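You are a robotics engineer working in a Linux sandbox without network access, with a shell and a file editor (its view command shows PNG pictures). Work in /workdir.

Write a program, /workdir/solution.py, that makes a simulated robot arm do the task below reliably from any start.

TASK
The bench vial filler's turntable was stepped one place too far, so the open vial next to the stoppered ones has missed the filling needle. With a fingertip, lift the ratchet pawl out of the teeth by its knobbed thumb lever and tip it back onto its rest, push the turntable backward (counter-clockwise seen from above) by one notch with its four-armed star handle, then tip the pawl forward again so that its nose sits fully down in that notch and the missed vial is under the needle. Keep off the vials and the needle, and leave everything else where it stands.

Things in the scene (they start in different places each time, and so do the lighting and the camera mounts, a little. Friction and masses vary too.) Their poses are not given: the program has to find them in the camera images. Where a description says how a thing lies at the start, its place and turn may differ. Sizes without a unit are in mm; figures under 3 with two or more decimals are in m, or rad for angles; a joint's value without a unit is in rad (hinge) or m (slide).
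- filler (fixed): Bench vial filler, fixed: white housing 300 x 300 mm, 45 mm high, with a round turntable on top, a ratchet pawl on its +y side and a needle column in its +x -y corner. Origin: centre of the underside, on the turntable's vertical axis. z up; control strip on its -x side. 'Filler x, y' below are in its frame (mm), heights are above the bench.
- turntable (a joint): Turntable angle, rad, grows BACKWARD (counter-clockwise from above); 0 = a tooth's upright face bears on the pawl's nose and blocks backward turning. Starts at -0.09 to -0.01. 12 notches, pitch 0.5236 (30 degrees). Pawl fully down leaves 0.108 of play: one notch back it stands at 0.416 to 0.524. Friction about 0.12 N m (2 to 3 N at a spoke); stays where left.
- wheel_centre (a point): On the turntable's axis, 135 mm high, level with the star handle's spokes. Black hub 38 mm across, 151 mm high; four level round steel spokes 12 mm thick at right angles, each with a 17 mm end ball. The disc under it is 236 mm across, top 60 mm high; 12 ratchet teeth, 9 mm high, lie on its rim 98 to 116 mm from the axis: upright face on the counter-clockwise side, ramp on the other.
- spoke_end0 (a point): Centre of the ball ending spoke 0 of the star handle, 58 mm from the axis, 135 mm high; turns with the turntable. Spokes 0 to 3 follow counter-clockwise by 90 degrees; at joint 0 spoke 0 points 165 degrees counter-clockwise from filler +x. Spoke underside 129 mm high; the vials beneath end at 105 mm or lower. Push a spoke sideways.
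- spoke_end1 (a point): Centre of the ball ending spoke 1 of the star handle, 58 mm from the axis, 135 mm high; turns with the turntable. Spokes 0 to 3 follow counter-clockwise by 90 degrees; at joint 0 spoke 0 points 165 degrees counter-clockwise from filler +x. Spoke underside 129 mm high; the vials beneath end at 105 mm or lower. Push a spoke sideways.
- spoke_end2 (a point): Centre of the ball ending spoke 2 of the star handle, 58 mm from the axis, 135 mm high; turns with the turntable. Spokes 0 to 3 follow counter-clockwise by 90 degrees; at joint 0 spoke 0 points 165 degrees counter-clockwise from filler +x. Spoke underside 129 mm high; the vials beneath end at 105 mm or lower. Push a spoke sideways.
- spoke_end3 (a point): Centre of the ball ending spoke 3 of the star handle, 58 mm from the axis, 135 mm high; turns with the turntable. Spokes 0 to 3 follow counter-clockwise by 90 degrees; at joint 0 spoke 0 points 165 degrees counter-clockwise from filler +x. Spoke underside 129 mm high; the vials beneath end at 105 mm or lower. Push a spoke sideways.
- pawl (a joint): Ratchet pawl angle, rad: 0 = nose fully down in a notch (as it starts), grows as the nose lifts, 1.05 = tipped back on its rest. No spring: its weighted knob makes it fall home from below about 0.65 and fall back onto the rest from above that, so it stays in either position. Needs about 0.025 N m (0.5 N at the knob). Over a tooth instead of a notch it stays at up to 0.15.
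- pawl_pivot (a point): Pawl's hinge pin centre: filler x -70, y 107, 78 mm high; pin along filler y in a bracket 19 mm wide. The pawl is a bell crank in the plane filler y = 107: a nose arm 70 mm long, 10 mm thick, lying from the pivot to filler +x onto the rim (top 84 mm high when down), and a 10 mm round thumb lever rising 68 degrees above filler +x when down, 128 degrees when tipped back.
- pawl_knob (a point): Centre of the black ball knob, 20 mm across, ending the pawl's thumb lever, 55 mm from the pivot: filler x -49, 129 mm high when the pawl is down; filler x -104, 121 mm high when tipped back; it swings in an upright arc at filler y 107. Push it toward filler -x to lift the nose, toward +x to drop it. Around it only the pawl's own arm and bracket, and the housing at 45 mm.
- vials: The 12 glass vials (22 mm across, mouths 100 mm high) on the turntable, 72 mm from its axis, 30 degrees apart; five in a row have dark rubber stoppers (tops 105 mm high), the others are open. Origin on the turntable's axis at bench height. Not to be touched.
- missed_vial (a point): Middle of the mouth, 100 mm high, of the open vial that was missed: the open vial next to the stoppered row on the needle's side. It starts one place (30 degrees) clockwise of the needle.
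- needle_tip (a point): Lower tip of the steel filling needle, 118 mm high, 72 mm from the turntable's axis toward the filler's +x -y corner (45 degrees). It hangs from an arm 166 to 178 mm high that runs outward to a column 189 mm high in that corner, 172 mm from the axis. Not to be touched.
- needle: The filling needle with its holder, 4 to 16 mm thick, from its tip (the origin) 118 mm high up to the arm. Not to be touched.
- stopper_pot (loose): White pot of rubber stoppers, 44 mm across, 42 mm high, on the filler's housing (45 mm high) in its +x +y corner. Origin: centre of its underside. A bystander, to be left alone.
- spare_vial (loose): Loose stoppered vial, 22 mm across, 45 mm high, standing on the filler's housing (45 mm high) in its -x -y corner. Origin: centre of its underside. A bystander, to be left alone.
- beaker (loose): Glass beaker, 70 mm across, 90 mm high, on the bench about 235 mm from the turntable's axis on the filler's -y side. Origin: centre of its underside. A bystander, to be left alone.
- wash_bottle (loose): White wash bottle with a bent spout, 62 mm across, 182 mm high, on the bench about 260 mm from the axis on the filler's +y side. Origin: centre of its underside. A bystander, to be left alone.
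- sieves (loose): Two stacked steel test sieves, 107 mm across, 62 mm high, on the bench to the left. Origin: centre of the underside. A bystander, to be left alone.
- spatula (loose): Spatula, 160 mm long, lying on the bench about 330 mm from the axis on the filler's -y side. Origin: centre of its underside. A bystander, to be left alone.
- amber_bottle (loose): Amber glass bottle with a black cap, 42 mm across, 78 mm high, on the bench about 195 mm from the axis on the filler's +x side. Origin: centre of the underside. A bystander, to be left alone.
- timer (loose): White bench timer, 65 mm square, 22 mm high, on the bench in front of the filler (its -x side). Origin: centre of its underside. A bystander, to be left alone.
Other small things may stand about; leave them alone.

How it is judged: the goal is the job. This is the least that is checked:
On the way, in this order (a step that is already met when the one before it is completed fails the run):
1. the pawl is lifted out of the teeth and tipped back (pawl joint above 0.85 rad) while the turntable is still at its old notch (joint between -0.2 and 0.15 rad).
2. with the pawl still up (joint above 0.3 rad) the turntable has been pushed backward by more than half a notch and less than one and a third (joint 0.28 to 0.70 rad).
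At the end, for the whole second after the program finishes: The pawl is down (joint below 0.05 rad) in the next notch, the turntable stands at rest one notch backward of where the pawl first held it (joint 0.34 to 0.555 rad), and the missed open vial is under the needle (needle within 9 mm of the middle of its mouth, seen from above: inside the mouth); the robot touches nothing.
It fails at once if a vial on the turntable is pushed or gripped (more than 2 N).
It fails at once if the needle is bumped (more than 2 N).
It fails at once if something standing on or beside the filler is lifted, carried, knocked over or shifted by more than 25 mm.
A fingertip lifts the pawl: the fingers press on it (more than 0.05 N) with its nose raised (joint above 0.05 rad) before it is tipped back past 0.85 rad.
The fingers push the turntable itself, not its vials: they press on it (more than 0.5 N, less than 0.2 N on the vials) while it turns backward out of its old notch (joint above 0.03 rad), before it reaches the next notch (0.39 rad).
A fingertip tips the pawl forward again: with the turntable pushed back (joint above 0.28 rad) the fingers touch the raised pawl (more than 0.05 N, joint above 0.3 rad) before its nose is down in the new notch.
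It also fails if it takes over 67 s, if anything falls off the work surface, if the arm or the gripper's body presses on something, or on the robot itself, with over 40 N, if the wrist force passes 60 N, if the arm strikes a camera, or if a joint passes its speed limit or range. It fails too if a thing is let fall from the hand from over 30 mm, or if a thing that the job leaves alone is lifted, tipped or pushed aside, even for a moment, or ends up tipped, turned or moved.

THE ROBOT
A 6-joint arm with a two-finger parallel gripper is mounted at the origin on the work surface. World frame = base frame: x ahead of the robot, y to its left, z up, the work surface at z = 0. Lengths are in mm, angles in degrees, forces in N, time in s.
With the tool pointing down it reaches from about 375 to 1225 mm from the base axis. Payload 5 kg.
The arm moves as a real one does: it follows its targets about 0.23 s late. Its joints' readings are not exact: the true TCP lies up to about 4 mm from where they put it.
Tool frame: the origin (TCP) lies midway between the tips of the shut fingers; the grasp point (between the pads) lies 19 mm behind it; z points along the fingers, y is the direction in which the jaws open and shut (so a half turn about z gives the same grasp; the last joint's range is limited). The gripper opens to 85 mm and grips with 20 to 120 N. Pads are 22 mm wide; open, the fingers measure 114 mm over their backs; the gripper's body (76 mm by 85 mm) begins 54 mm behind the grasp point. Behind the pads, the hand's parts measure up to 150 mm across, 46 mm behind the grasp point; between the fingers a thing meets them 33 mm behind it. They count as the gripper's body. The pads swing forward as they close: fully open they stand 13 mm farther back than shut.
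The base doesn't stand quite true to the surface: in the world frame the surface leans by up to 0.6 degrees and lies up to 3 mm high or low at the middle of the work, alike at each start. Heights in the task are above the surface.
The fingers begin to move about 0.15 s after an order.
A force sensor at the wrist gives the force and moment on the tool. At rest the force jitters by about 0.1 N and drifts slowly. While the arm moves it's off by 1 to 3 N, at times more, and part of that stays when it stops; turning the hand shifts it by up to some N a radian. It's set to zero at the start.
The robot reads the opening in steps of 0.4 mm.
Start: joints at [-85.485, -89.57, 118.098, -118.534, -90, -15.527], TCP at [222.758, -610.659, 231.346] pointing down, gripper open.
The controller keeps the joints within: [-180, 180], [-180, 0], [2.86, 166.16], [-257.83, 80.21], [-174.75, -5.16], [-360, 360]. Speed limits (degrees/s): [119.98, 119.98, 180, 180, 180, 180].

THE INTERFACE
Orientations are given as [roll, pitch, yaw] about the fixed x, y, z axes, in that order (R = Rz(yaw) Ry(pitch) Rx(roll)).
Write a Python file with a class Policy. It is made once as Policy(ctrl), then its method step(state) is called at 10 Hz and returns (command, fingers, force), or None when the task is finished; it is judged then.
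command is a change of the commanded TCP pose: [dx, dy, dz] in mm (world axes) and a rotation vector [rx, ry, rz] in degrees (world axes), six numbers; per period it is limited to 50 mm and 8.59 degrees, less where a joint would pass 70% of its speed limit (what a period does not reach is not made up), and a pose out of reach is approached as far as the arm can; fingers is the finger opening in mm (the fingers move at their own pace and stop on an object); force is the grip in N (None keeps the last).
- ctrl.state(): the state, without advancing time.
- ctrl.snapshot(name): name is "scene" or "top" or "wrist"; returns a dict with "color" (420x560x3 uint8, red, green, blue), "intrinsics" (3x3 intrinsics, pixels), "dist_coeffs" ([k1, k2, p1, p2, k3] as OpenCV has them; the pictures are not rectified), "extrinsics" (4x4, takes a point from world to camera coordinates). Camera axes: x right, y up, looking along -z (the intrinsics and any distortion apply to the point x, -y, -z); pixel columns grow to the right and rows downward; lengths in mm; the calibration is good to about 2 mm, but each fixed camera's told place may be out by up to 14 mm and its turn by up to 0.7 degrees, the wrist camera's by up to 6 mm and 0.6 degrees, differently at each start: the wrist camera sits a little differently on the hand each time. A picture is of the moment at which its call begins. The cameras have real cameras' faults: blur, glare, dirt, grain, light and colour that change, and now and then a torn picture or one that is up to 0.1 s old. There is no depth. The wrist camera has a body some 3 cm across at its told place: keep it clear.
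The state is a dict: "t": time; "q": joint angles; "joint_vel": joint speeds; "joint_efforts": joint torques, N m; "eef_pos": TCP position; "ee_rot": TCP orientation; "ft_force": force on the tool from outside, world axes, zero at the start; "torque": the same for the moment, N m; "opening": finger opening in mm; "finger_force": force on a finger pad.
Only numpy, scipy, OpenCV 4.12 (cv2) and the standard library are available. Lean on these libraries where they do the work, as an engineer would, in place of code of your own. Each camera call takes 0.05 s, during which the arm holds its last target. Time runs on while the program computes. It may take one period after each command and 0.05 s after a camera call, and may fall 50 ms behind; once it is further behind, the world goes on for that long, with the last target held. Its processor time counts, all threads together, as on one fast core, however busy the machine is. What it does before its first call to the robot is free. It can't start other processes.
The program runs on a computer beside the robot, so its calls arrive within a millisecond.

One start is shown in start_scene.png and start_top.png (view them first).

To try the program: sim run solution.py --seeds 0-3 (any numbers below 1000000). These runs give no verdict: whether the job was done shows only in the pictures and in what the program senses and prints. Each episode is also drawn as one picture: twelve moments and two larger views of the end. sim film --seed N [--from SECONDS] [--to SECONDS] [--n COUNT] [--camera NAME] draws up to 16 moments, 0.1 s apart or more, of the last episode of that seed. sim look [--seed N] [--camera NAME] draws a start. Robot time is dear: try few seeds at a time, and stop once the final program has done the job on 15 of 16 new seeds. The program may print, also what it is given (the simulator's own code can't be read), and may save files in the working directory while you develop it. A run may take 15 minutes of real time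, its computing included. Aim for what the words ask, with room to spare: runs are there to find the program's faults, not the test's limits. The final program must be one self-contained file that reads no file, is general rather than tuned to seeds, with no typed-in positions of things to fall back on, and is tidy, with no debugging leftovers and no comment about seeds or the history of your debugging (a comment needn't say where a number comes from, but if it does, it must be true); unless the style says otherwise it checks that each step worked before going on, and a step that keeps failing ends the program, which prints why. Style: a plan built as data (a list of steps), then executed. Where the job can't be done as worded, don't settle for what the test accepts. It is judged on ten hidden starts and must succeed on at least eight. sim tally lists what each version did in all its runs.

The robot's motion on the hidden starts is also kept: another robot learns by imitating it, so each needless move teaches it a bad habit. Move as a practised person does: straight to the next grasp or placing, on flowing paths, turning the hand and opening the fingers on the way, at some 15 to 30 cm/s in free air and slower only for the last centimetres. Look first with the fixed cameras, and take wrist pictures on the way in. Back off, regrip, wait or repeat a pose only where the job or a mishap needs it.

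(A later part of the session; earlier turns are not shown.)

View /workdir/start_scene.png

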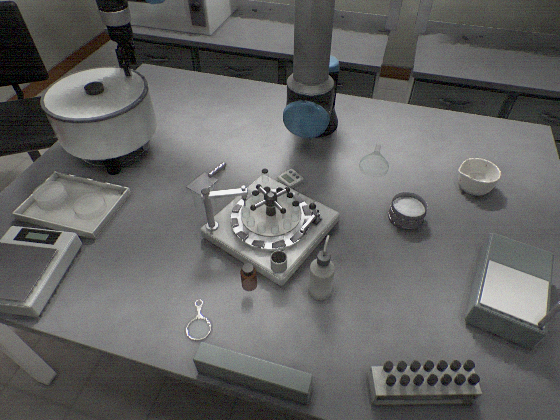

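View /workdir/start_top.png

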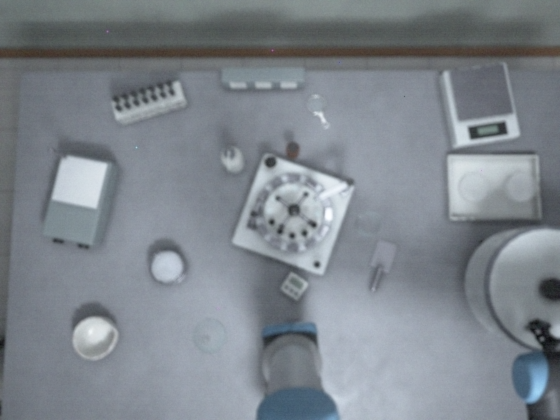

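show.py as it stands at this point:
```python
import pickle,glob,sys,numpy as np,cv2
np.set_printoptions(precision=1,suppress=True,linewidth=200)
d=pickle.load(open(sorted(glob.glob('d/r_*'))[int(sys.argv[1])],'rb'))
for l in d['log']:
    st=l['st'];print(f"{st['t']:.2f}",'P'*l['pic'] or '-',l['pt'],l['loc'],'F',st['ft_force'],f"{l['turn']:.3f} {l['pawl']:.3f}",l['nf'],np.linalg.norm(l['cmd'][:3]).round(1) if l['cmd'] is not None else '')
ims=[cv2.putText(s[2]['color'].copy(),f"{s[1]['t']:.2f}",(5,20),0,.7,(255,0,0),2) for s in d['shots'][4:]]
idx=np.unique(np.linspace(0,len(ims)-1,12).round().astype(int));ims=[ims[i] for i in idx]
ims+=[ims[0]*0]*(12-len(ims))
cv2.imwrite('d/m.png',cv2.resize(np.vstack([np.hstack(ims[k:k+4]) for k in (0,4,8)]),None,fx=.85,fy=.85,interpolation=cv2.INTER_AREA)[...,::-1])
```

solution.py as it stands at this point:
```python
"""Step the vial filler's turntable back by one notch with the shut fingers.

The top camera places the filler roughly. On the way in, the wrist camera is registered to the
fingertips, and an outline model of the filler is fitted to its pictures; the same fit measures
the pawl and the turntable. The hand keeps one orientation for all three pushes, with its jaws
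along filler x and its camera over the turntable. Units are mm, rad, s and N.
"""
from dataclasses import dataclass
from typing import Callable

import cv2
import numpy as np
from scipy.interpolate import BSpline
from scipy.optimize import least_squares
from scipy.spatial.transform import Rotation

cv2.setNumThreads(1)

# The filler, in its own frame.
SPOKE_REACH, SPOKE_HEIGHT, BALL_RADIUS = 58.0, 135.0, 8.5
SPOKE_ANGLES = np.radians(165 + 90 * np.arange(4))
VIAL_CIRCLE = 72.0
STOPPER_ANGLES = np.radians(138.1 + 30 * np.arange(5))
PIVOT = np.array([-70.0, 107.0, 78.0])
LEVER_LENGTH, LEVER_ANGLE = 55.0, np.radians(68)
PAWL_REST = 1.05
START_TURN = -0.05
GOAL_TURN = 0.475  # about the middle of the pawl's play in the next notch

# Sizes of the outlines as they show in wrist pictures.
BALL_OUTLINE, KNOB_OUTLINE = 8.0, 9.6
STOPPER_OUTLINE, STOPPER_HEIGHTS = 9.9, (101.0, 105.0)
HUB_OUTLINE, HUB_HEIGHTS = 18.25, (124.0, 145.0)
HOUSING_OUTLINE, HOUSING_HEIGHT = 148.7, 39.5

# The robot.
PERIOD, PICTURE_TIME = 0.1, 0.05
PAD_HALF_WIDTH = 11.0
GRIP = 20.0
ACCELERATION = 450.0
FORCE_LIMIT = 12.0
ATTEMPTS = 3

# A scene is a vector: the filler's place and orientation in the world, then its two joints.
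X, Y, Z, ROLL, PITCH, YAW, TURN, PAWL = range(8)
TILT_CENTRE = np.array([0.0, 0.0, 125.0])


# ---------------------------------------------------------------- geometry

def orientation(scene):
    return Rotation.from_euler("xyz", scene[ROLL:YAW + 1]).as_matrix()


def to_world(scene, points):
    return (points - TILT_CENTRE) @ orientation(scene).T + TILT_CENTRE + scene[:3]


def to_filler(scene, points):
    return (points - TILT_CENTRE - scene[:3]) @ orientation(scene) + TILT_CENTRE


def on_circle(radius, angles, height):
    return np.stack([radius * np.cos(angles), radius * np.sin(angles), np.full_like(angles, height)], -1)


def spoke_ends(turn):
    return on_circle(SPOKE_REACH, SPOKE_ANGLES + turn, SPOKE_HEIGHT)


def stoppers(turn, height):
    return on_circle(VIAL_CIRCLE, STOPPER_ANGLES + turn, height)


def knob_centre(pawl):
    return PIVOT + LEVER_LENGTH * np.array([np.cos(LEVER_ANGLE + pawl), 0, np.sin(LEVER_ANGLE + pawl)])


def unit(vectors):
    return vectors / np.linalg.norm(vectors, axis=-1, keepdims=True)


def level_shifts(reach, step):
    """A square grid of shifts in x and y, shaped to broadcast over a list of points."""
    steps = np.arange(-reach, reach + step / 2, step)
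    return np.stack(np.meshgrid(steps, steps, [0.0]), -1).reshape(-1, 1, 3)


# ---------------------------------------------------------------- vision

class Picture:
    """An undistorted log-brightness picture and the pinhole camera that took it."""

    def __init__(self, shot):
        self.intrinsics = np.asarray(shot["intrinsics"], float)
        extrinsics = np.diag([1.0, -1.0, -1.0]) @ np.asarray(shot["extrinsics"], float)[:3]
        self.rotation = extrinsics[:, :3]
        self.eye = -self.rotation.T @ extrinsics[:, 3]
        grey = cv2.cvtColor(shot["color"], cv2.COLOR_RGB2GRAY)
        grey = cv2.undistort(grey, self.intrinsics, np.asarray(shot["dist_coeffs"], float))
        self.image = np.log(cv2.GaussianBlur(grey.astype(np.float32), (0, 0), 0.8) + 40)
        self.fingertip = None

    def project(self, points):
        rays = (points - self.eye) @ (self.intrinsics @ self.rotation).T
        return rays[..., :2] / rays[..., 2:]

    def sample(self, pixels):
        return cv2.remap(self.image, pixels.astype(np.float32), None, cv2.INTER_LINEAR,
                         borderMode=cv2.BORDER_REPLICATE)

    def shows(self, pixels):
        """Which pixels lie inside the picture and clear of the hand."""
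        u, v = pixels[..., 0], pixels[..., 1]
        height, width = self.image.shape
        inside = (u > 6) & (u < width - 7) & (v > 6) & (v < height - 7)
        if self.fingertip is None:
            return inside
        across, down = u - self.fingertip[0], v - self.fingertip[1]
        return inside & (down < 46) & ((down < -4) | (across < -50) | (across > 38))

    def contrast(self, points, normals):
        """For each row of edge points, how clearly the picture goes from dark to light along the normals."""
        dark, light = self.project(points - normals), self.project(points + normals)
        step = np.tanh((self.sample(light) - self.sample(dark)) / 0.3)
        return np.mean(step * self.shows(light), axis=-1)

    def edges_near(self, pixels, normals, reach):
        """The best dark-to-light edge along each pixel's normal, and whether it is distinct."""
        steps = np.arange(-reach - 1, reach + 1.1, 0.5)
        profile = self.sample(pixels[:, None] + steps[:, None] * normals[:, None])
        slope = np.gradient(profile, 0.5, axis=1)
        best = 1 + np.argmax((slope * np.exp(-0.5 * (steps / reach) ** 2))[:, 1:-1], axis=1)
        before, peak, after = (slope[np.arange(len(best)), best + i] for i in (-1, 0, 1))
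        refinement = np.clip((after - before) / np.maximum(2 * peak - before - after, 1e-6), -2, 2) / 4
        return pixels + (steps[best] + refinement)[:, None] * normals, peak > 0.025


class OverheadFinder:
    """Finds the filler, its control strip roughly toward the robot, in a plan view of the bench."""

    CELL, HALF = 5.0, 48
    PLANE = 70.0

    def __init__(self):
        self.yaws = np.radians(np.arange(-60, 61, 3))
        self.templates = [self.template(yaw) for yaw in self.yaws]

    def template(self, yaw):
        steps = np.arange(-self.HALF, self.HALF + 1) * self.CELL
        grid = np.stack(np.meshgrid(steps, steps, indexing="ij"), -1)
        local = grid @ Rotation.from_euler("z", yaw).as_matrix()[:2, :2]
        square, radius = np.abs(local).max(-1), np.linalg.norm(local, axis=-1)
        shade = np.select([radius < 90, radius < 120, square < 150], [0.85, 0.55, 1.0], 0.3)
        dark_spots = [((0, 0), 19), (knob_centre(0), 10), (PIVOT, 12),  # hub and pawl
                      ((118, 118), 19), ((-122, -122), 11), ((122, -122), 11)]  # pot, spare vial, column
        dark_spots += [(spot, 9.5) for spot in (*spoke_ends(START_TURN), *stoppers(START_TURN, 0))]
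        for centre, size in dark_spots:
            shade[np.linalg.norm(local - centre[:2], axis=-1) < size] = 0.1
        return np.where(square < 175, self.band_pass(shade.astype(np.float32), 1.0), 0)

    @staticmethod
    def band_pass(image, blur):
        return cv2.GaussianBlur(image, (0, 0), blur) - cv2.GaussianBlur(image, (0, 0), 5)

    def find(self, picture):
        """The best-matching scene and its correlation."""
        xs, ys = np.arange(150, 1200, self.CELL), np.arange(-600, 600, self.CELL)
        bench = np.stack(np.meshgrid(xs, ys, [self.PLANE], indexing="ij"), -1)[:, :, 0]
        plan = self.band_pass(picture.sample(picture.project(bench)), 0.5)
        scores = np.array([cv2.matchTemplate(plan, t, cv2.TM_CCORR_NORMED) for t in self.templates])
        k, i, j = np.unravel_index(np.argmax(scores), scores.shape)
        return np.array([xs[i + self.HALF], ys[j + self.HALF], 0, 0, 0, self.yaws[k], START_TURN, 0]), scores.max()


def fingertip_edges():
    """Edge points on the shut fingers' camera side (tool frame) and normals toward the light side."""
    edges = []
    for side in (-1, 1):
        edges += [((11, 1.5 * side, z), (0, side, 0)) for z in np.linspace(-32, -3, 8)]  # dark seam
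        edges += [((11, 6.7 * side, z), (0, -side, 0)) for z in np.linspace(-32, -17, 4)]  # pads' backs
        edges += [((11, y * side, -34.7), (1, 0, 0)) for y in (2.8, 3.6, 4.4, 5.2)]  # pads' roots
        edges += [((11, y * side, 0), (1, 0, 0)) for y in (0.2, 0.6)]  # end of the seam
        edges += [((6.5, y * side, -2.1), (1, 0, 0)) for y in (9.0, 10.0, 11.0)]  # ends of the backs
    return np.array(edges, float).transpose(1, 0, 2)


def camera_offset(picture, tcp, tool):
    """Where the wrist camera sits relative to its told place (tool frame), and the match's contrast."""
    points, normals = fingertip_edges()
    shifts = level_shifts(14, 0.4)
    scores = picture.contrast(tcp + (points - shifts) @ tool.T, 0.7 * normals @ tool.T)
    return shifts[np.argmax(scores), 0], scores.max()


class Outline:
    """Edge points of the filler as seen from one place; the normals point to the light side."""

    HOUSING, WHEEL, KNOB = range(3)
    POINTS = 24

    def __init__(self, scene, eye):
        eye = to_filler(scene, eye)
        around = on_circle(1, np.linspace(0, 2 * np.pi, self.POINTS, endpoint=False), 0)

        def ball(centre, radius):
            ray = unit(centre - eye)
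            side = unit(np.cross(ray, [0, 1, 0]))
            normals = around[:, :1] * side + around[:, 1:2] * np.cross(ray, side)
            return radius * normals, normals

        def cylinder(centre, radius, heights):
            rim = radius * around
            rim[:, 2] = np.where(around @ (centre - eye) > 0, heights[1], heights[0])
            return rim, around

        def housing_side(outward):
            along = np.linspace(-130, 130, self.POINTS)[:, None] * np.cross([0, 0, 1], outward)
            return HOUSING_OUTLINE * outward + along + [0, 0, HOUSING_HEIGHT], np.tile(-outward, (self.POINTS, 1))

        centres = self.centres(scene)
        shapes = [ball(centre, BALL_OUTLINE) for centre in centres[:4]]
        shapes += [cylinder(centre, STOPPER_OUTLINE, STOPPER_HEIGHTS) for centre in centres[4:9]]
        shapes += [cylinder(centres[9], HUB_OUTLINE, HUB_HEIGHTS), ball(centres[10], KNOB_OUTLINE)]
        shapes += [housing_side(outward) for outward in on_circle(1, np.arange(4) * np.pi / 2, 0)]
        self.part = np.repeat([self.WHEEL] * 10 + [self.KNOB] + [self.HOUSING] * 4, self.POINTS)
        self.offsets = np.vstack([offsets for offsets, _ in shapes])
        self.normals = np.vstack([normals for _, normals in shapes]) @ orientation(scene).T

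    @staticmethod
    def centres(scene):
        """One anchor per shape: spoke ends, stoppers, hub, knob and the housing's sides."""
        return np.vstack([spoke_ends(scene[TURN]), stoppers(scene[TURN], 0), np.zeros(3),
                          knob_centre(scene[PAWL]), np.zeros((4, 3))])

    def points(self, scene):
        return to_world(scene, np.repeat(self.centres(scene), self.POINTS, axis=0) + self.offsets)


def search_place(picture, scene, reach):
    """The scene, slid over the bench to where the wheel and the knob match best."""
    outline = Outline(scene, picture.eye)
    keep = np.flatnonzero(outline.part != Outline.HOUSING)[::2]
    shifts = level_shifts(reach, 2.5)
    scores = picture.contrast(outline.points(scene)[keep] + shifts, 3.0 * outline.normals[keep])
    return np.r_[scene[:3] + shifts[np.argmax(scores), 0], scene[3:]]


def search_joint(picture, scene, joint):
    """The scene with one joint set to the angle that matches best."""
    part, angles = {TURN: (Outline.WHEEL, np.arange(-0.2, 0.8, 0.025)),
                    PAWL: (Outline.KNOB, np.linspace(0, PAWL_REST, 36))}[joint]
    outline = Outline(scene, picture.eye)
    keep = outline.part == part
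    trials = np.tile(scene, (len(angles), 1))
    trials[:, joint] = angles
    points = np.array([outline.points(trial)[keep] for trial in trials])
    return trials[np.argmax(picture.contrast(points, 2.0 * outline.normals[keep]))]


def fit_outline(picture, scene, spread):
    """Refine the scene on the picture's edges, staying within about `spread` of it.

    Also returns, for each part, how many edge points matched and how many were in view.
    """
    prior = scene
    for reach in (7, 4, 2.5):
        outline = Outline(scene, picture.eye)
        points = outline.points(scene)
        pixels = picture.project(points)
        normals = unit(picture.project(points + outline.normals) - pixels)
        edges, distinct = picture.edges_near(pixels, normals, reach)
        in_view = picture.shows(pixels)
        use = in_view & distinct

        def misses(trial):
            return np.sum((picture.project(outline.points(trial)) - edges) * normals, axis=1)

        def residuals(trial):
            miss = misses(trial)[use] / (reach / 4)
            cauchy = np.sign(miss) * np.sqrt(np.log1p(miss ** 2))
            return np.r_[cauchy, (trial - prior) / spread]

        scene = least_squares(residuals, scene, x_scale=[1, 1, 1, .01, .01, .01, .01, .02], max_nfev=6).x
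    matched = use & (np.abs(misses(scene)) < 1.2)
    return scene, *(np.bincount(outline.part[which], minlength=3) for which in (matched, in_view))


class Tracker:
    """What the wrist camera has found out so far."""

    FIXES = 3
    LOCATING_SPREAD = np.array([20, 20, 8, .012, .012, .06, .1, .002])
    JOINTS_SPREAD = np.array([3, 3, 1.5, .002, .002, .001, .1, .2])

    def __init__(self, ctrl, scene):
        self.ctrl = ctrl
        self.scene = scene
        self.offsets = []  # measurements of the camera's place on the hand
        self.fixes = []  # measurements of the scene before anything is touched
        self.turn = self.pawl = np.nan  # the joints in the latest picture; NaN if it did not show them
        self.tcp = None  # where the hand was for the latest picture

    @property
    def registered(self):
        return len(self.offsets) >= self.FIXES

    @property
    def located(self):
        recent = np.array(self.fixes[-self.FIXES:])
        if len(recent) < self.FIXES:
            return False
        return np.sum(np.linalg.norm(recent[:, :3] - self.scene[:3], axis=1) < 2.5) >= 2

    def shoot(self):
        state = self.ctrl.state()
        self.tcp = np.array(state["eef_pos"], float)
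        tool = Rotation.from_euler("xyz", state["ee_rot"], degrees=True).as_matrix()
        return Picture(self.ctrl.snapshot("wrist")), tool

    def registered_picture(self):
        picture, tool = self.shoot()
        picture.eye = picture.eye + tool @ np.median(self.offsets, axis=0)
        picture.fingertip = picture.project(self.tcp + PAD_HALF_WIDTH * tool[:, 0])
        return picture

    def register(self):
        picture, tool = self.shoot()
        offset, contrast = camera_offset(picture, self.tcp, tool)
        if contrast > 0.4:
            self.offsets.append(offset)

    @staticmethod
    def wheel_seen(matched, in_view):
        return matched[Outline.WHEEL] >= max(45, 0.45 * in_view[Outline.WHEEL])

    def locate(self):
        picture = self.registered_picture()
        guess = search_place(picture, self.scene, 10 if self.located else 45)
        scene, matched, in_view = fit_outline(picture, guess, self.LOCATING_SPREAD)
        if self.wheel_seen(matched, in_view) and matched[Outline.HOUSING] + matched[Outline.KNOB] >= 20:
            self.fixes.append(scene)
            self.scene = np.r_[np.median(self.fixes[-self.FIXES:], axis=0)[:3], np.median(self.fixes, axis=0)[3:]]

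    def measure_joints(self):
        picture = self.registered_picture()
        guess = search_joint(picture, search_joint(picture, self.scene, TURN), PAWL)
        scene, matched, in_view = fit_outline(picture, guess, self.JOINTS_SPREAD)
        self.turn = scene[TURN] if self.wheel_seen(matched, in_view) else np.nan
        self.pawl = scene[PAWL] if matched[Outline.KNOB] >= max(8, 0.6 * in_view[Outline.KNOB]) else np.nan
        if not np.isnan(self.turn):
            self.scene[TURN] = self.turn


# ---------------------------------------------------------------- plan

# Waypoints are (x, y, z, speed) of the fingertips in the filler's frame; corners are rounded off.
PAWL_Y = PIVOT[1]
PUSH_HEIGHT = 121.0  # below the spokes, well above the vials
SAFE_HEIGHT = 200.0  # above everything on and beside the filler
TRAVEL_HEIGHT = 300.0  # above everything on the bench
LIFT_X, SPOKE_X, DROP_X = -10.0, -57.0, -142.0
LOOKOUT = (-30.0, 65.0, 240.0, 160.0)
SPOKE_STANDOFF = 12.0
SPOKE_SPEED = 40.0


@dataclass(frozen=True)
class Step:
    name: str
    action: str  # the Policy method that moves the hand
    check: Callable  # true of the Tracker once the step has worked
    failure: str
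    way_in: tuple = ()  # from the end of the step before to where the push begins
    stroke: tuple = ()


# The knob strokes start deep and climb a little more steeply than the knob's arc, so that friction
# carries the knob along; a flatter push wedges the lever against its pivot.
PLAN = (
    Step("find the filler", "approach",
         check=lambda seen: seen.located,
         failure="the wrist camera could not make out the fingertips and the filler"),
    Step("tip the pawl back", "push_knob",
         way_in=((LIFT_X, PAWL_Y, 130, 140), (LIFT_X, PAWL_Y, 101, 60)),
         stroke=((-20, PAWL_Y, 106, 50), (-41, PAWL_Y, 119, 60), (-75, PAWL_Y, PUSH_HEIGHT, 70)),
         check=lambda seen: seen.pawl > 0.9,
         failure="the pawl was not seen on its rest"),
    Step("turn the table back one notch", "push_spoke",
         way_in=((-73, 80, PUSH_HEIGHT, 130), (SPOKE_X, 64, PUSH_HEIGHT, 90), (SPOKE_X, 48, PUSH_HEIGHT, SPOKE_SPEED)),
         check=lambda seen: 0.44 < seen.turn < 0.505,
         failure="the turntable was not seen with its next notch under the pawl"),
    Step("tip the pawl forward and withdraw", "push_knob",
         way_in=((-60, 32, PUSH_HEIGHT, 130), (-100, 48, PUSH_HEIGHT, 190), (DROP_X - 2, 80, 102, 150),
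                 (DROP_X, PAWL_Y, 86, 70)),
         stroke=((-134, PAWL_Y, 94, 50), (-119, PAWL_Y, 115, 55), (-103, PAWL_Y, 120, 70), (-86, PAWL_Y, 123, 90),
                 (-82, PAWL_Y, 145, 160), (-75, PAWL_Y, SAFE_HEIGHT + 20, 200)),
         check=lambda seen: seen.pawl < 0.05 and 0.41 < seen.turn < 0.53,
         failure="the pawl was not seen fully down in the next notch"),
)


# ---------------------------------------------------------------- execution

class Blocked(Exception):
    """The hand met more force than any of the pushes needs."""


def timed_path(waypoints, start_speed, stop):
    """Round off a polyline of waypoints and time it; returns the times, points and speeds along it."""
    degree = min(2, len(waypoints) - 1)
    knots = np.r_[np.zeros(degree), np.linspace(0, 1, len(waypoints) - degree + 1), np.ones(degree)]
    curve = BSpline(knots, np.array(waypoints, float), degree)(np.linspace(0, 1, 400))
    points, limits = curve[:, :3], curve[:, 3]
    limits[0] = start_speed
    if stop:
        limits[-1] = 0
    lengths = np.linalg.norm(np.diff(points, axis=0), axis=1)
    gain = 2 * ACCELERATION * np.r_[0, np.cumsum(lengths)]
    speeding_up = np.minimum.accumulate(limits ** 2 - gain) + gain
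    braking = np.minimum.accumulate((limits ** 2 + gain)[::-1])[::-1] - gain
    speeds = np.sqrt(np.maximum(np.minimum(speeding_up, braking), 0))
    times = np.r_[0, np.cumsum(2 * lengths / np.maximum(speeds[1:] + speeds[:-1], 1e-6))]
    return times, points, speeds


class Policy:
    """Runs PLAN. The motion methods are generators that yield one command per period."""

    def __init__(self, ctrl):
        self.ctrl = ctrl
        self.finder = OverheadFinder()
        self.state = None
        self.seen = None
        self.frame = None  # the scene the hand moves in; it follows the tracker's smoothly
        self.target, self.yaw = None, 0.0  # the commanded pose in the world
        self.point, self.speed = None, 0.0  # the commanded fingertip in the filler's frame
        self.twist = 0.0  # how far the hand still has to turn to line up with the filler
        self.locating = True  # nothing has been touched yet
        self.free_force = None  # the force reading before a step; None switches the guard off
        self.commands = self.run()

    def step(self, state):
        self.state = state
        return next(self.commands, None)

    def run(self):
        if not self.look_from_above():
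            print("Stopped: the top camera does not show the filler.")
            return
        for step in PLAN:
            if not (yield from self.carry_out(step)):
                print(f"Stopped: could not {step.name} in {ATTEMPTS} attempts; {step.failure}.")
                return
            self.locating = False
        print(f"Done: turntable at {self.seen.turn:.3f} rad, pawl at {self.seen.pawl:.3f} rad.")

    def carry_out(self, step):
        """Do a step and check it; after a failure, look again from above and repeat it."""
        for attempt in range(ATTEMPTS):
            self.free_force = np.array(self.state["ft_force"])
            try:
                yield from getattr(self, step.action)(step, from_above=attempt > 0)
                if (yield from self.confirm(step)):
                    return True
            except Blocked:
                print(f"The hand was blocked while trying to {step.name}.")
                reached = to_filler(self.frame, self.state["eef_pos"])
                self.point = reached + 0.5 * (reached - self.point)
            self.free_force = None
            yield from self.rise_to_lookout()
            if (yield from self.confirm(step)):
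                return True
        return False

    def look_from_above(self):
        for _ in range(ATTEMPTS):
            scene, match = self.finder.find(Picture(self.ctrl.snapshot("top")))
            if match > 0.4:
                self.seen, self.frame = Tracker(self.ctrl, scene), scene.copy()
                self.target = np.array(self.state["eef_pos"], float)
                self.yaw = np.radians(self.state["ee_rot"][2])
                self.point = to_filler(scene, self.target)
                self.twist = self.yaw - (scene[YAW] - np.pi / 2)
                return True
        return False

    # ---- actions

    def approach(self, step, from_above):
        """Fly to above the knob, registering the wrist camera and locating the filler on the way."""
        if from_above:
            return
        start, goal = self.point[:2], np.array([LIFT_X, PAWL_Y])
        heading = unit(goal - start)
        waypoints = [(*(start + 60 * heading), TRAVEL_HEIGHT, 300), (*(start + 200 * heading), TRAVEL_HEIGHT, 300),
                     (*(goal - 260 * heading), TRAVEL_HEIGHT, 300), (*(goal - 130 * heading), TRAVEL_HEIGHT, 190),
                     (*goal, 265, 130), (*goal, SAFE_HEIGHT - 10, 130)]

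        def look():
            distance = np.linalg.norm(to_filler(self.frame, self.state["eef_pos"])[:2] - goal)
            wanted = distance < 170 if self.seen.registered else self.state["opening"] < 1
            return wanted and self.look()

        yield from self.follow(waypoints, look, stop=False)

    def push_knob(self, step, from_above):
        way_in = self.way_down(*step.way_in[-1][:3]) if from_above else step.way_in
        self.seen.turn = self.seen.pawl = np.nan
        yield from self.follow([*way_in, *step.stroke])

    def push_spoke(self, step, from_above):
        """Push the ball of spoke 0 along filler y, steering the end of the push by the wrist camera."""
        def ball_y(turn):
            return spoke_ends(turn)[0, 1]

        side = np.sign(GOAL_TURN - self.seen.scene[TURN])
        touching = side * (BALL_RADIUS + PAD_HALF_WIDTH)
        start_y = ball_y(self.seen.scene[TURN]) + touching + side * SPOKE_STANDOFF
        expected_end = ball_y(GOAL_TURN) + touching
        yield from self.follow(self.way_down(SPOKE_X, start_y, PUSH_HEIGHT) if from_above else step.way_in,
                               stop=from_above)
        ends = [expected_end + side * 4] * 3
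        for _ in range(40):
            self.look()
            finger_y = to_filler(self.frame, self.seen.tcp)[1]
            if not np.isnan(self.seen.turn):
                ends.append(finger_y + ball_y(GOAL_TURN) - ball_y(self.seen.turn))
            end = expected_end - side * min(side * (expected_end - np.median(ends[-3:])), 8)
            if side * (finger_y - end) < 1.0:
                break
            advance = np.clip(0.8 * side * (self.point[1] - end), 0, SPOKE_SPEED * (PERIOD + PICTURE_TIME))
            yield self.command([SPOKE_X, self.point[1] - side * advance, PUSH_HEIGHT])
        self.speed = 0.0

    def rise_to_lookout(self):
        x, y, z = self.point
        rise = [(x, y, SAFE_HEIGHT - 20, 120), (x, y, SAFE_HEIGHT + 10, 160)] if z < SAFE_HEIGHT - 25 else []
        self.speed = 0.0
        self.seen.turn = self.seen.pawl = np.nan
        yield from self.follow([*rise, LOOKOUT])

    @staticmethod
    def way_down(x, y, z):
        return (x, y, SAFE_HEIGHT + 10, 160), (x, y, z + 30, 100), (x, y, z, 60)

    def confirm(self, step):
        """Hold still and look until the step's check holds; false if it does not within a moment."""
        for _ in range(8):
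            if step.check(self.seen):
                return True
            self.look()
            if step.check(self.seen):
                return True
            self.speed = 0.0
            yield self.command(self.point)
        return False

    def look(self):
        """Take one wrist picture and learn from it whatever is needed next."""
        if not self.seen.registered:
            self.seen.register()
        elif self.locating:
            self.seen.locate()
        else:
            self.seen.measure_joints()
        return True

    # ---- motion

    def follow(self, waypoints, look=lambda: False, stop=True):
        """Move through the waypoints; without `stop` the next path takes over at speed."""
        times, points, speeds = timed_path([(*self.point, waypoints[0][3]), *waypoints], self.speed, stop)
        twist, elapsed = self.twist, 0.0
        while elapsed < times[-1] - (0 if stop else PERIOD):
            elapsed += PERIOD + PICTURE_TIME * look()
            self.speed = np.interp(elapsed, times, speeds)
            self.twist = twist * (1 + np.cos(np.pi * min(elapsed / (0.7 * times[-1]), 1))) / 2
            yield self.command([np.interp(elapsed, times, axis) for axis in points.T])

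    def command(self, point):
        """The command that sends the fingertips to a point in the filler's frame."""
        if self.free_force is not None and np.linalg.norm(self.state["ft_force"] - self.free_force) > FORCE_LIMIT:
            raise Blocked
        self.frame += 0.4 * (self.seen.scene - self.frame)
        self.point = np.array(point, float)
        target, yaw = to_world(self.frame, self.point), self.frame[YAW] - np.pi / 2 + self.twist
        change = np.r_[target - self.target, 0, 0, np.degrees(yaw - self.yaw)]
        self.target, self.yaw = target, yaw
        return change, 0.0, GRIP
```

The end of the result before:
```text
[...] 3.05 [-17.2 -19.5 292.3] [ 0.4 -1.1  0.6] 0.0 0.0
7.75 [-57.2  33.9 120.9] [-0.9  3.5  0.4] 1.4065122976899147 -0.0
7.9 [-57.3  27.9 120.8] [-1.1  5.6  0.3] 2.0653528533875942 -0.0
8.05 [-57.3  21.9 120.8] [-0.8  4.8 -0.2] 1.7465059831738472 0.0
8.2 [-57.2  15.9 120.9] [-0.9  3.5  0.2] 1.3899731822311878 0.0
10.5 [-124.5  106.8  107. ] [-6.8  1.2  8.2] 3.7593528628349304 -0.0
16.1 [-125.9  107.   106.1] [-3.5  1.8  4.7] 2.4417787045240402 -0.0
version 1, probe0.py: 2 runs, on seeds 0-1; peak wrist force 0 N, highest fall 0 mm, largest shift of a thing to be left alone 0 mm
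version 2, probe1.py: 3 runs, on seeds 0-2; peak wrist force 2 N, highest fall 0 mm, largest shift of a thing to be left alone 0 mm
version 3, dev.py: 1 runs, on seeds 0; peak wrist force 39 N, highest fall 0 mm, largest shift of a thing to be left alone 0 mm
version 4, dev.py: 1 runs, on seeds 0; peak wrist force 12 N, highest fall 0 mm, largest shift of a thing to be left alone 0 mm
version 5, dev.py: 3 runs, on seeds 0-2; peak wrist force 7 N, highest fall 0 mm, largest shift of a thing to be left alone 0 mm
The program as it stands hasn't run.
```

```bash
cd /workdir; python3 - <<'E'
s=open('solution.py').read()
def rep(a,b):
    global s
    assert s.count(a)==1,a
    s=s.replace(a,b)
i=s.index("    def carry_out(self, step):");j=s.index("    def look_from_above")
s=s[:i]+'''    def carry_out(self, step):
        """Do a step and check it; after a failure, look again from above and repeat it."""
        for _ in range(ATTEMPTS):
            self.free_force = np.array(self.state["ft_force"])
            try:
                yield from getattr(self, step.action)(step)
                self.at_lookout = False
                if (yield from self.confirm(step)):
                    return True
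                print(f"Looking again: {step.failure}.")
            except Blocked:
                print(f"Backing off: the hand was blocked while trying to {step.name}.")
                reached = to_filler(self.frame, self.state["eef_pos"])
                self.point = reached + 0.5 * (reached - self.point)
            self.free_force = None
            yield from self.rise_to_lookout()
            if (yield from self.confirm(step)):
                return True
        return False

'''+s[j:]
rep("        self.locating = True  # nothing has been touched yet\n","        self.locating = True  # nothing has been touched yet\n        self.at_lookout = False  # the hand has risen after a mishap and must come down from above\n")
rep("if match > 0.4:\n                self.seen","if match > 0.3:\n                self.seen")
i=s.index("    def approach(self");j=s.index("    # ---- motion")
s=s[:i]+'''    def approach(self, step):
        """Fly to above the knob, registering the wrist camera and locating the filler on the way."""
        if self.at_lookout:
            yield from self.follow([(LIFT_X, PAWL_Y, SAFE_HEIGHT + 20, 160)], wants_picture=lambda: True)
            return
        start, goal = self.point[:2], np.array([LIFT_X, PAWL_Y])
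        heading = unit(goal - start)
        waypoints = [(*(start + 60 * heading), TRAVEL_HEIGHT, 300), (*(start + 200 * heading), TRAVEL_HEIGHT, 300),
                     (*(goal - 260 * heading), TRAVEL_HEIGHT, 300), (*(goal - 130 * heading), TRAVEL_HEIGHT, 200),
                     (*goal, 265, 150), (*goal, SAFE_HEIGHT - 10, 150)]

        def wants_picture():
            if not self.seen.registered:
                return self.state["opening"] < 1
            return np.linalg.norm(to_filler(self.frame, self.state["eef_pos"])[:2] - goal) < 170

        yield from self.follow(waypoints, wants_picture, stop=False)

    def push_knob(self, step):
        way_in = way_down(*step.way_in[-1][:3]) if self.at_lookout else step.way_in
        yield from self.follow([*way_in, *step.stroke])

    def push_spoke(self, step):
        """Push the ball of spoke 0 along filler y, steering the end of the push by the wrist camera."""
        def ball_y(turn):
            return spoke_ends(turn)[0, 1]

        ball_goal = ball_y(GOAL_TURN)
        forward = np.sign(ball_goal - ball_y(self.seen.scene[TURN]))
        behind_ball = -forward * (BALL_RADIUS + PAD_HALF_WIDTH)
        if self.at_lookout:
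            start = ball_y(self.seen.scene[TURN]) + behind_ball - forward * SPOKE_STANDOFF
            yield from self.follow(way_down(SPOKE_X, start, PUSH_HEIGHT))
        else:
            yield from self.follow(step.way_in, stop=False)

        # Aim short until the pictures say where the fingers must stop; never go far past the expected place.
        expected = ball_goal + behind_ball
        ends = [expected - forward * 4] * 3
        for _ in range(30):
            self.look()
            finger = to_filler(self.frame, self.seen.tcp)[1]
            if not np.isnan(self.seen.turn):
                ends.append(finger + ball_goal - ball_y(self.seen.turn))
            end = expected + forward * min(forward * (np.median(ends[-3:]) - expected), 8)
            if forward * (end - finger) < 1.0:
                break
            advance = np.clip(0.8 * forward * (end - self.point[1]), 0, SPOKE_SPEED * (PERIOD + PICTURE_TIME))
            yield self.command([SPOKE_X, self.point[1] + forward * advance, PUSH_HEIGHT])
        self.speed = 0.0

    def rise_to_lookout(self):
        x, y, z = self.point
        rise = [(x, y, SAFE_HEIGHT - 20, 120), (x, y, SAFE_HEIGHT + 10, 160)] if z < SAFE_HEIGHT - 25 else []
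        self.speed, self.at_lookout = 0.0, True
        yield from self.follow([*rise, LOOKOUT])

    def confirm(self, step):
        """Hold still and look until the step's check holds; false if it does not within a moment."""
        if step.check(self.seen):
            return True
        for _ in range(6):
            self.look()
            if step.check(self.seen):
                return True
            self.speed = 0.0
            yield self.command(self.point)
        return False

    def look(self):
        """Take one wrist picture and learn from it whatever is needed next."""
        if not self.seen.registered:
            self.seen.register()
        elif self.locating:
            self.seen.locate()
        else:
            self.seen.measure_joints()

'''+s[j:]
i=s.index("    def follow(self");j=s.index("    def command(self")
s=s[:i]+'''    def follow(self, waypoints, wants_picture=lambda: False, stop=True):
        """Move through the waypoints; without `stop` the next path takes over at speed."""
        self.seen.forget_joints()
        times, points, speeds = timed_path([(*self.point, waypoints[0][3]), *waypoints], self.speed, stop)
        twist, elapsed = self.twist, 0.0
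        while elapsed < times[-1] - (0 if stop else PERIOD):
            elapsed += PERIOD
            if wants_picture():
                self.look()
                elapsed += PICTURE_TIME
            self.speed = np.interp(elapsed, times, speeds)
            self.twist = twist * (1 + np.cos(np.pi * min(elapsed / (0.7 * times[-1]), 1))) / 2
            yield self.command([np.interp(elapsed, times, axis) for axis in points.T])

'''+s[j:]
rep('''    def shoot(self):''','''    def forget_joints(self):
        self.turn = self.pawl = np.nan

    def shoot(self):''')
rep('''def timed_path(''','''def way_down(x, y, z):
    return (x, y, SAFE_HEIGHT + 10, 160), (x, y, z + 30, 100), (x, y, z, 60)


def timed_path(''')
rep("way_in=((LIFT_X, PAWL_Y, 130, 140)","way_in=((LIFT_X, PAWL_Y, 130, 160)")
rep("X, Y, Z, ROLL, PITCH, YAW, TURN, PAWL = range(8)","ROLL, PITCH, YAW, TURN, PAWL = range(3, 8)")
open('solution.py','w').write(s)
E
cat > inject.py <<'E'

_Q = Policy
class Policy(_Q):
    def push_spoke(s, step):
        global GOAL_TURN
        first = not hasattr(s, 'n'); s.n = 1
        GOAL_TURN = 0.57 if first else 0.475
        yield from super().push_spoke(step)
    def confirm(s, step):
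        if step is PLAN[1] and not s.at_lookout:
            return False
        return (yield from super().confirm(step))
E
cat solution.py devtail.py inject.py > dev.py; sim run dev.py --seeds 3; python3 show.py -1 | awk 'NR>50 && ($2=="P" || NR%3==0)'
```

```text
seed 3: ran (37.88 s, 0.08 s of it while the program computed)
  peaks (forces smoothed over 0.04 s; joint_speed as a share of its limit): {'wrist_N': 8.41, 'joint_speed': 0.29}
  printed:
    Looking again: the pawl was not seen on its rest.
    Looking again: the turntable was not seen with its next notch under the pawl.
    Looking again: the pawl was not seen fully down in the next notch.
    Looking again: the pawl was not seen fully down in the next notch.
    Looking again: the pawl was not seen fully down in the next notch.
    Stopped: could not tip the pawl forward and withdraw in 3 attempts; the pawl was not seen fully down in the next notch.
    offset [ 4.  -0.4  0. ] scene [ 5.94623e+02 -2.00220e+01  4.32200e+00  8.00000e-03 -6.00000e-03
      1.69000e-01  1.07000e-01  0.00000e+00] fixes 7
seed 3 drawn, picture: /workdir/pics/film_11_3.png
1 run
5.63 - [-74.5 107.  121. ] [-56.3 106.9 119.2] F [ 0.4 -0.1 -0.2] nan nan 7 4.1
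5.93 - [-75. 107. 130.] [-71.9 107.  120.8] F [-0.1  0.3 -0.3] nan nan 7 6.7
6.23 - [-75.  107.  165.4] [-74.8 107.  131.7] F [-0.7 -0.2 -0.6] nan nan 7 12.3
6.53 - [-71.7 103.9 204.2] [-74.7 106.9 163.8] F [-0.6  0.  -0.3] nan nan 7 13.8
6.83 - [-43.9  78.  230.3] [-69.1 101.8 200.8] F [-0.9  0.4 -0.4] nan nan 7 15.4
7.13 - [-30.1  65.1 240. ] [-45.8  80.  227.8] F [ 0.8 -0.1 -1. ] nan nan 7 2.5
7.33 P [-31.4  64.3 238.4] [-34.4  69.2 236.8] F [-0.2 -0.5  0.3] nan nan 7 2.3
7.48 - [-35.5  62.1 233.5] [-31.3  66.2 239.1] F [ 0.1 -0.1 -0.1] nan nan 7 6.7
7.78 - [-54.5  52.3 198.5] [-36.6  61.6 231.7] F [-0.2 -0.3  0.5] nan nan 7 15.0
8.08 - [-57.   51.  160.6] [-51.9  53.3 199.8] F [ 0.2 -0.   0.1] nan nan 7 11.5
8.38 - [-57.   51.  133.1] [-56.4  51.1 163.1] F [-0.4 -0.5  0.5] nan nan 7 8.1
8.68 - [-57.  51. 121.] [-56.9  51.  135.2] F [ 0.1 -0.1 -0. ] nan nan 7 0.5
8.78 P [-57.  45. 121.] [-57.   51.  128.6] F [-0.3  0.  -0.5] -0.085 nan 7 6.0
8.93 P [-57.  39. 121.] [-57.1  50.8 123.3] F [ 0.   0.2 -0.4] -0.084 nan 7 6.0
9.08 P [-57.  33. 121.] [-57.   47.6 121.6] F [ 0.1  0.6 -0.3] -0.084 nan 7 6.0
9.23 P [-57.  27. 121.] [-57.   42.4 121.2] F [-0.1  0.2 -0.3] -0.085 nan 7 6.0
9.38 P [-57.  21. 121.] [-57.2  36.9 120.8] F [-4.1  2.8  0.1] -0.036 nan 7 6.0
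9.53 P [-57.  15. 121.] [-57.4  31.  120.6] F [-4.9  3.4  0.2] 0.067 nan 7 6.0
9.68 P [-57.   9. 121.] [-57.4  25.  120.7] F [-3.9  2.9 -0. ] 0.172 nan 7 6.0
9.83 P [-57.    3.6 121. ] [-57.3  19.  120.7] F [-3.6  2.5 -0.2] 0.277 nan 7 5.4
9.98 P [-57.    2.5 121. ] [-57.3  13.  120.7] F [-3.1  2.  -0.9] 0.380 nan 7 1.1
10.13 P [-57.    2.3 121. ] [-57.2   7.4 120.8] F [-1.4  1.8 -1.1] 0.478 nan 7 0.2
10.28 P [-57.    2.2 121. ] [-57.1   4.2 120.8] F [ 0.9  2.  -1.7] 0.535 nan 7 0.0
10.43 PP [-57.    2.2 121. ] [-57.    3.  120.9] F [ 1.1  2.7 -1.8] 0.561 nan 7 0.0
10.63 P [-57.    2.2 121. ] [-57.    2.5 120.9] F [ 1.4  3.  -1.7] 0.566 nan 7 0.0
10.78 P [-57.    2.2 121. ] [-57.    2.5 120.9] F [ 1.6  2.9 -1.8] 0.567 nan 7 0.0
10.93 P [-57.    2.2 121. ] [-57.    2.4 120.9] F [ 1.5  2.9 -1.6] 0.567 nan 7 0.0
11.08 P [-57.    2.2 121. ] [-57.    2.4 120.9] F [ 1.5  2.9 -1.7] 0.568 nan 7 0.0
11.23 P [-57.    2.2 121. ] [-57.    2.4 120.9] F [ 1.4  2.7 -1.6] 0.568 nan 7 0.0
11.38 - [-57.    2.2 123.3] [-57.    2.4 120.9] F [ 1.3  3.  -1.6] nan nan 7 2.3
11.68 - [-57.    2.2 153.1] [-57.3   2.5 125. ] F [-0.5  2.  -2.9] nan nan 7 12.1
11.98 - [-57.    2.2 191.1] [-56.9   2.2 152. ] F [ 0.2  0.4 -0.9] nan nan 7 13.1
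12.28 - [-45.1  29.9 221.5] [-55.9   4.  188.9] F [-0.6 -0.6  0.5] nan nan 7 15.6
12.58 - [-31.7  61.1 238.1] [-45.   29.  219.2] F [-0.1 -0.1 -0.5] nan nan 7 8.7
12.88 P [-30.  65. 240.] [-33.1  57.2 236.1] F [ 0.4  0.4 -0.2] 0.569 1.060 7 0.0
13.03 P [-30.  65. 240.] [-30.9  62.6 238.8] F [ 0.1  0.1 -0. ] 0.569 1.056 7 0.0
13.18 P [-30.  65. 240.] [-30.2  64.4 239.7] F [-0.  -0.1 -0.2] 0.569 1.054 7 0.0
13.33 P [-30.  65. 240.] [-30.1  64.8 239.9] F [-0.2 -0.2 -0.2] 0.569 1.054 7 0.0
13.48 P [-30.  65. 240.] [-30.  65. 240.] F [ 0.  -0.2 -0.2] 0.568 1.054 7 0.0
13.63 P [-30.  65. 240.] [-30.  65. 240.] F [ 0.   0.  -0.3] 0.569 1.054 7 0.0
13.78 - [-30.5  62.9 239.4] [-30.  65. 240.] F [-0.1 -0.2 -0.3] nan nan 7 2.3
14.08 - [-37.9  31.7 230.5] [-30.9  60.9 239. ] F [-0.6  0.7  0.1] nan nan 7 15.3
14.38 - [-48.1 -11.5 214.5] [-37.5  32.3 230.5] F [-0.   0.5  0.4] nan nan 7 15.6
14.68 - [-56.4 -46.5 189.3] [-47.1  -9.1 214.9] F [-0.3 -0.3  0.1] nan nan 7 14.2
14.98 - [-57.  -49.  153.9] [-54.8 -41.6 189.4] F [-0.  -0.6  0.1] nan nan 7 10.7
15.28 - [-57.  -49.  128.5] [-56.7 -48.6 156.3] F [-0.5 -0.3 -0.4] nan nan 7 7.5
15.58 P [-57. -43. 121.] [-57.  -49.  130.8] F [-0.1  0.3 -0.7] 0.565 nan 7 6.0
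15.73 P [-57. -43. 121.] [-57.  -48.8 124.1] F [ 0.4 -0.6 -0.4] 0.564 nan 7 0.0
15.88 P [-57. -43. 121.] [-57.  -45.7 121.8] F [-0.  -0.1 -0.3] 0.566 nan 7 0.0
16.03 P [-57.  -41.1 121. ] [-57.  -43.8 121.2] F [-0.2 -0.2 -0.3] 0.565 nan 7 1.9
16.18 P [-57.  -39.3 121. ] [-57.  -43.2 121.1] F [ 0.1 -0.5 -0.2] 0.564 nan 7 1.9
16.33 P [-57.  -38.4 121. ] [-57. -42. 121.] F [ 0.1 -0.4 -0.1] 0.565 nan 7 0.9
16.48 P [-57.  -37.2 121. ] [-57.  -40.4 121. ] F [ 0.  -0.2 -0.2] 0.566 nan 7 1.2
16.63 P [-57.  -35.7 121. ] [-57.  -39.1 121. ] F [-0.2 -0.2 -0.1] 0.566 nan 7 1.6
16.78 P [-57.  -34.3 121. ] [-57.  -37.9 121. ] F [ 0.  -0.2 -0.3] 0.566 nan 7 1.4
16.93 P [-57.  -33.1 121. ] [-57.  -36.6 121. ] F [-0.1  0.1 -0.1] 0.565 nan 7 1.2
17.08 P [-57.  -31.8 121. ] [-57.1 -35.3 121. ] F [-2.5 -4.3  0.1] 0.553 nan 7 1.3
17.23 P [-57.  -31.1 121. ] [-57.2 -34.1 120.9] F [-3.  -4.8 -0.2] 0.530 nan 7 0.7
17.38 P [-57. -31. 121.] [-57.2 -32.8 120.9] F [-3.  -4.4 -0.4] 0.507 nan 7 0.1
17.53 P [-57.1 -28.5 121. ] [-57.2 -31.9 120.9] F [-2.9 -4.1 -0.5] nan nan 7 2.5
17.78 - [-58.6 -10.8 121. ] [-57.3 -30.2 120.9] F [-3.9 -6.2 -0.5] nan nan 7 11.2
18.08 - [-68.4  28.3 121. ] [-59.1 -10.5 120.9] F [-1.1 -4.9 -1.4] nan nan 7 13.9
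18.38 - [-108.4   54.8  116.5] [-69.9  25.3 121.3] F [0.4 0.4 0.2] nan nan 7 17.7
18.68 - [-141.3   84.6   99.3] [-106.1   53.7  116.1] F [-0.2  0.1 -0.3] nan nan 7 14.4
18.98 - [-137.6  107.    90.5] [-136.4   83.1  100.2] F [-0.8  0.2  0.2] nan nan 7 5.8
19.28 - [-127.6  107.   103. ] [-137.2  103.7   92.7] F [-0.3 -0.1 -0.3] nan nan 7 5.2
19.58 - [-116.4  107.   114.8] [-128.   106.7  102.5] F [-0.1  0.  -0.4] nan nan 7 5.6
19.88 - [-97.7 107.  120.9] [-116.5  107.   113.7] F [-0.4  0.2 -0.2] nan nan 7 7.2
20.18 - [-82.6 107.  144.6] [-98.4 106.9 120.9] F [ 0.  -0.5 -1. ] nan nan 7 13.2
20.48 - [-77.5 107.  193.4] [-83.9 106.9 144.8] F [-0.  -0.2 -0.2] nan nan 7 17.1
20.78 - [-75.1 107.  218.8] [-77.5 106.8 189.3] F [-0.3 -0.4  0.1] nan nan 7 3.6
20.98 P [-75. 107. 220.] [-75.6 106.8 210.4] F [0.  0.  0.3] 0.104 0.120 7 0.0
21.13 P [-75. 107. 220.] [-75.1 106.9 217.1] F [0.2 0.1 0.2] 0.104 0.119 7 0.0
21.28 P [-75. 107. 220.] [-75.  107.  219.2] F [-0.2 -0.1 -0.1] 0.104 0.118 7 0.0
21.43 P [-75. 107. 220.] [-75.  107.  219.8] F [ 0.   0.  -0.3] 0.105 0.118 7 0.0
21.58 P [-75. 107. 220.] [-75.  107.  219.9] F [ 0.2 -0.1 -0.1] 0.104 0.119 7 0.0
21.73 P [-75. 107. 220.] [-75. 107. 220.] F [ 0.1 -0.2 -0.2] 0.104 0.119 7 0.0
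21.98 - [-68.7 101.2 222.8] [-75.  106.9 220. ] F [-0.1 -0.2 -0.3] nan nan 7 6.7
22.28 - [-40.6  74.9 235.3] [-67.4  99.9 223.4] F [-0.8  0.6 -0.1] nan nan 7 13.9
22.58 - [-30.  65. 240.] [-43.1  77.4 234.3] F [ 0.3 -0.6  0.3] nan nan 7 0.8
22.68 P [-30.  65. 240.] [-36.9  71.6 237. ] F [ 0.4 -0.7  0.6] 0.108 0.127 7 0.0
22.83 P [-30.  65. 240.] [-32.1  67.  239.1] F [ 0.3 -0.2 -0.2] 0.107 0.124 7 0.0
22.98 P [-30.  65. 240.] [-30.6  65.5 239.8] F [ 0.3  0.1 -0.1] 0.107 0.124 7 0.0
23.13 P [-30.  65. 240.] [-30.2  65.2 239.9] F [ 0.1  0.  -0.2] 0.107 0.123 7 0.0
23.28 P [-30.  65. 240.] [-30.  65. 240.] F [ 0.2  0.1 -0.2] 0.107 0.123 7 0.0
23.43 P [-30.  65. 240.] [-30.  65. 240.] F [ 0.3 -0.  -0.3] 0.107 0.123 7 0.0
23.78 - [-48.4  71.9 234.7] [-31.2  65.5 239.7] F [ 0.3  0.  -0.2] nan nan 7 11.2
24.08 - [-89.8  87.4 219.3] [-49.6  72.3 234.3] F [ 0.9  0.4 -0.2] nan nan 7 15.8
24.38 - [-126.5  101.2  195.6] [-87.6  86.5 219.8] F [0.  0.4 0.1] nan nan 7 15.0
24.68 - [-142.   107.   159.1] [-123.3   99.9  196.1] F [ 0.3 -0.7  0.6] nan nan 7 13.1
24.98 - [-142.   107.   124.5] [-139.6  106.1  161. ] F [-0.4  1.  -0.4] nan nan 7 10.7
25.28 - [-141.9  107.    97.6] [-141.6  106.8  126.7] F [ 0.7  0.1 -0.2] nan nan 7 8.1
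25.58 - [-133.4  107.    95.2] [-141.4  107.    99.8] F [-0.5  0.1 -0.4] nan nan 7 5.3
25.88 - [-124.   107.   107.7] [-134.   107.    96.2] F [-0.1 -0.1  0.1] nan nan 7 5.3
26.18 - [-110.4  107.   117.7] [-124.3  107.   107. ] F [ 0.2  0.2 -0.2] nan nan 7 6.0
26.48 - [-89.2 107.  123.9] [-110.5  107.   116.7] F [-0.  -0.2 -0.3] nan nan 7 8.2
26.78 - [-80.7 107.  161.7] [-91.4 107.  126.1] F [ 0.7  0.4 -1. ] nan nan 7 15.4
27.08 - [-76.1 107.  207.8] [-81.1 106.9 160.6] F [ 0.1 -0.1 -0.7] nan nan 7 12.7
27.38 - [-75. 107. 220.] [-76.2 106.8 203. ] F [0.2 0.2 0.7] nan nan 7 0.8
27.48 P [-75. 107. 220.] [-75.5 106.9 211.3] F [0.2 0.  0.1] 0.105 0.121 7 0.0
27.63 P [-75. 107. 220.] [-75.1 106.9 217.4] F [ 0.3 -0.2 -0.2] 0.105 0.119 7 0.0
27.78 P [-75. 107. 220.] [-75.  107.  219.3] F [ 0.  -0.2 -0.3] 0.104 0.118 7 0.0
27.93 P [-75. 107. 220.] [-75.  107.  219.8] F [ 0.2 -0.3 -0.4] 0.105 0.119 7 0.0
28.08 P [-75. 107. 220.] [-75. 107. 220.] F [ 0.1 -0.2 -0.3] 0.104 0.119 7 0.0
28.23 P [-75. 107. 220.] [-75. 107. 220.] F [-0.  -0.3 -0.4] 0.104 0.119 7 0.0
28.58 - [-60.9  93.9 226.3] [-74.3 106.3 220.3] F [-0.3  0.1 -0.6] nan nan 7 11.2
28.88 - [-34.   68.7 238.2] [-60.   93.2 226.7] F [-0.   0.8 -0.6] nan nan 7 9.5
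29.18 P [-30.  65. 240.] [-36.9  71.6 237. ] F [ 0.2 -0.3 -0.3] 0.108 0.127 7 0.0
29.33 P [-30.  65. 240.] [-32.1  67.  239.1] F [ 0.2 -0.5  0.4] 0.107 0.124 7 0.0
29.48 P [-30.  65. 240.] [-30.6  65.5 239.8] F [ 0.1  0.2 -0. ] 0.107 0.124 7 0.0
29.63 P [-30.  65. 240.] [-30.2  65.1 239.9] F [ 0.2  0.1 -0.2] 0.107 0.122 7 0.0
29.78 P [-30.  65. 240.] [-30.1  65.  240. ] F [ 0.3  0.1 -0.1] 0.108 0.123 7 0.0
29.93 P [-30.  65. 240.] [-30.  65. 240.] F [ 0.3  0.1 -0.1] 0.107 0.123 7 0.0
30.08 - [-33.   66.1 239.2] [-30.  65. 240.] F [ 0.1  0.2 -0.2] nan nan 7 3.3
30.38 - [-62.   77.  230.3] [-34.2  66.6 238.9] F [ 0.5 -0.4  0. ] nan nan 7 15.2
30.68 - [-103.    92.4  212.6] [-61.4  76.7 230.4] F [ 0.6 -0.1  0. ] nan nan 7 15.6
30.98 - [-135.5  104.5  184.7] [-100.5   91.4  213.1] F [-0.3 -0.2  0.3] nan nan 7 14.5
31.28 - [-142.   107.   146.7] [-131.7  103.1  185.2] F [-0.5  0.7  0.2] nan nan 7 12.3
31.58 - [-142.   107.   114.6] [-140.8  106.6  148.9] F [ 0.1 -0.4  0.4] nan nan 7 9.9
31.88 - [-141.   107.    90.7] [-141.7  106.9  116.8] F [-0.   0.1 -0.6] nan nan 7 6.9
32.18 - [-130.3  107.    99.3] [-139.8  107.    95.1] F [-0.4  0.1 -0.7] nan nan 7 5.2
32.48 - [-120.3  107.   111.7] [-130.8  107.    99.4] F [-0.1 -0.4 -0.4] nan nan 7 5.4
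32.78 - [-104.   107.   119.5] [-120.4  107.   110.8] F [-0.2  0.1  0.2] nan nan 7 6.6
33.08 - [-84.2 107.  132.9] [-104.4  106.9  118.9] F [-0.2 -0.   0.2] nan nan 7 10.3
33.38 - [-79.  107.  178.4] [-86.8 106.9 134.5] F [ 0.1 -0.4 -0.6] nan nan 7 16.8
33.68 - [-75.4 107.  215.9] [-79.  106.8 176.1] F [ 0.4  0.7 -0.6] nan nan 7 8.1
33.98 P [-75. 107. 220.] [-75.5 106.9 211.3] F [-0.1 -0.1  0.5] 0.105 0.119 7 0.0
34.13 P [-75. 107. 220.] [-75.1 106.9 217.4] F [ 0.1 -0.2  0.1] 0.105 0.119 7 0.0
34.28 P [-75. 107. 220.] [-75.  107.  219.3] F [ 0.1  0.  -0.1] 0.104 0.118 7 0.0
34.43 P [-75. 107. 220.] [-75.  107.  219.8] F [-0.   0.  -0.1] 0.105 0.118 7 0.0
34.58 P [-75. 107. 220.] [-75.  107.  219.9] F [ 0.1  0.  -0.1] 0.105 0.119 7 0.0
34.73 P [-75. 107. 220.] [-75. 107. 220.] F [ 0.2 -0.1 -0.1] 0.105 0.120 7 0.0
34.88 - [-73.4 105.5 220.7] [-75. 107. 220.] F [ 0.1  0.1 -0.3] nan nan 7 2.3
35.18 - [-50.3  83.9 231. ] [-72.1 104.2 221.3] F [-0.6  0.2 -0.4] nan nan 7 15.3
35.48 - [-30.6  65.5 239.7] [-51.3  85.1 230.6] F [ 0.3 -0.1  0.2] nan nan 7 5.0
35.68 P [-30.  65. 240.] [-36.9  71.6 237. ] F [ 1.1 -0.1  0.4] 0.108 0.127 7 0.0
35.83 P [-30.  65. 240.] [-32.1  67.  239.1] F [ 0.4 -0.2  0.1] 0.108 0.123 7 0.0
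35.98 P [-30.  65. 240.] [-30.6  65.5 239.7] F [-0.  0. -0.] 0.107 0.124 7 0.0
36.13 P [-30.  65. 240.] [-30.2  65.2 239.9] F [ 0.1 -0.  -0.2] 0.108 0.123 7 0.0
36.28 P [-30.  65. 240.] [-30.  65. 240.] F [-0.2  0.  -0.1] 0.107 0.122 7 0.0
36.43 P [-30.  65. 240.] [-30.  65. 240.] F [-0.3  0.1 -0.2] 0.107 0.123 7 0.0
```

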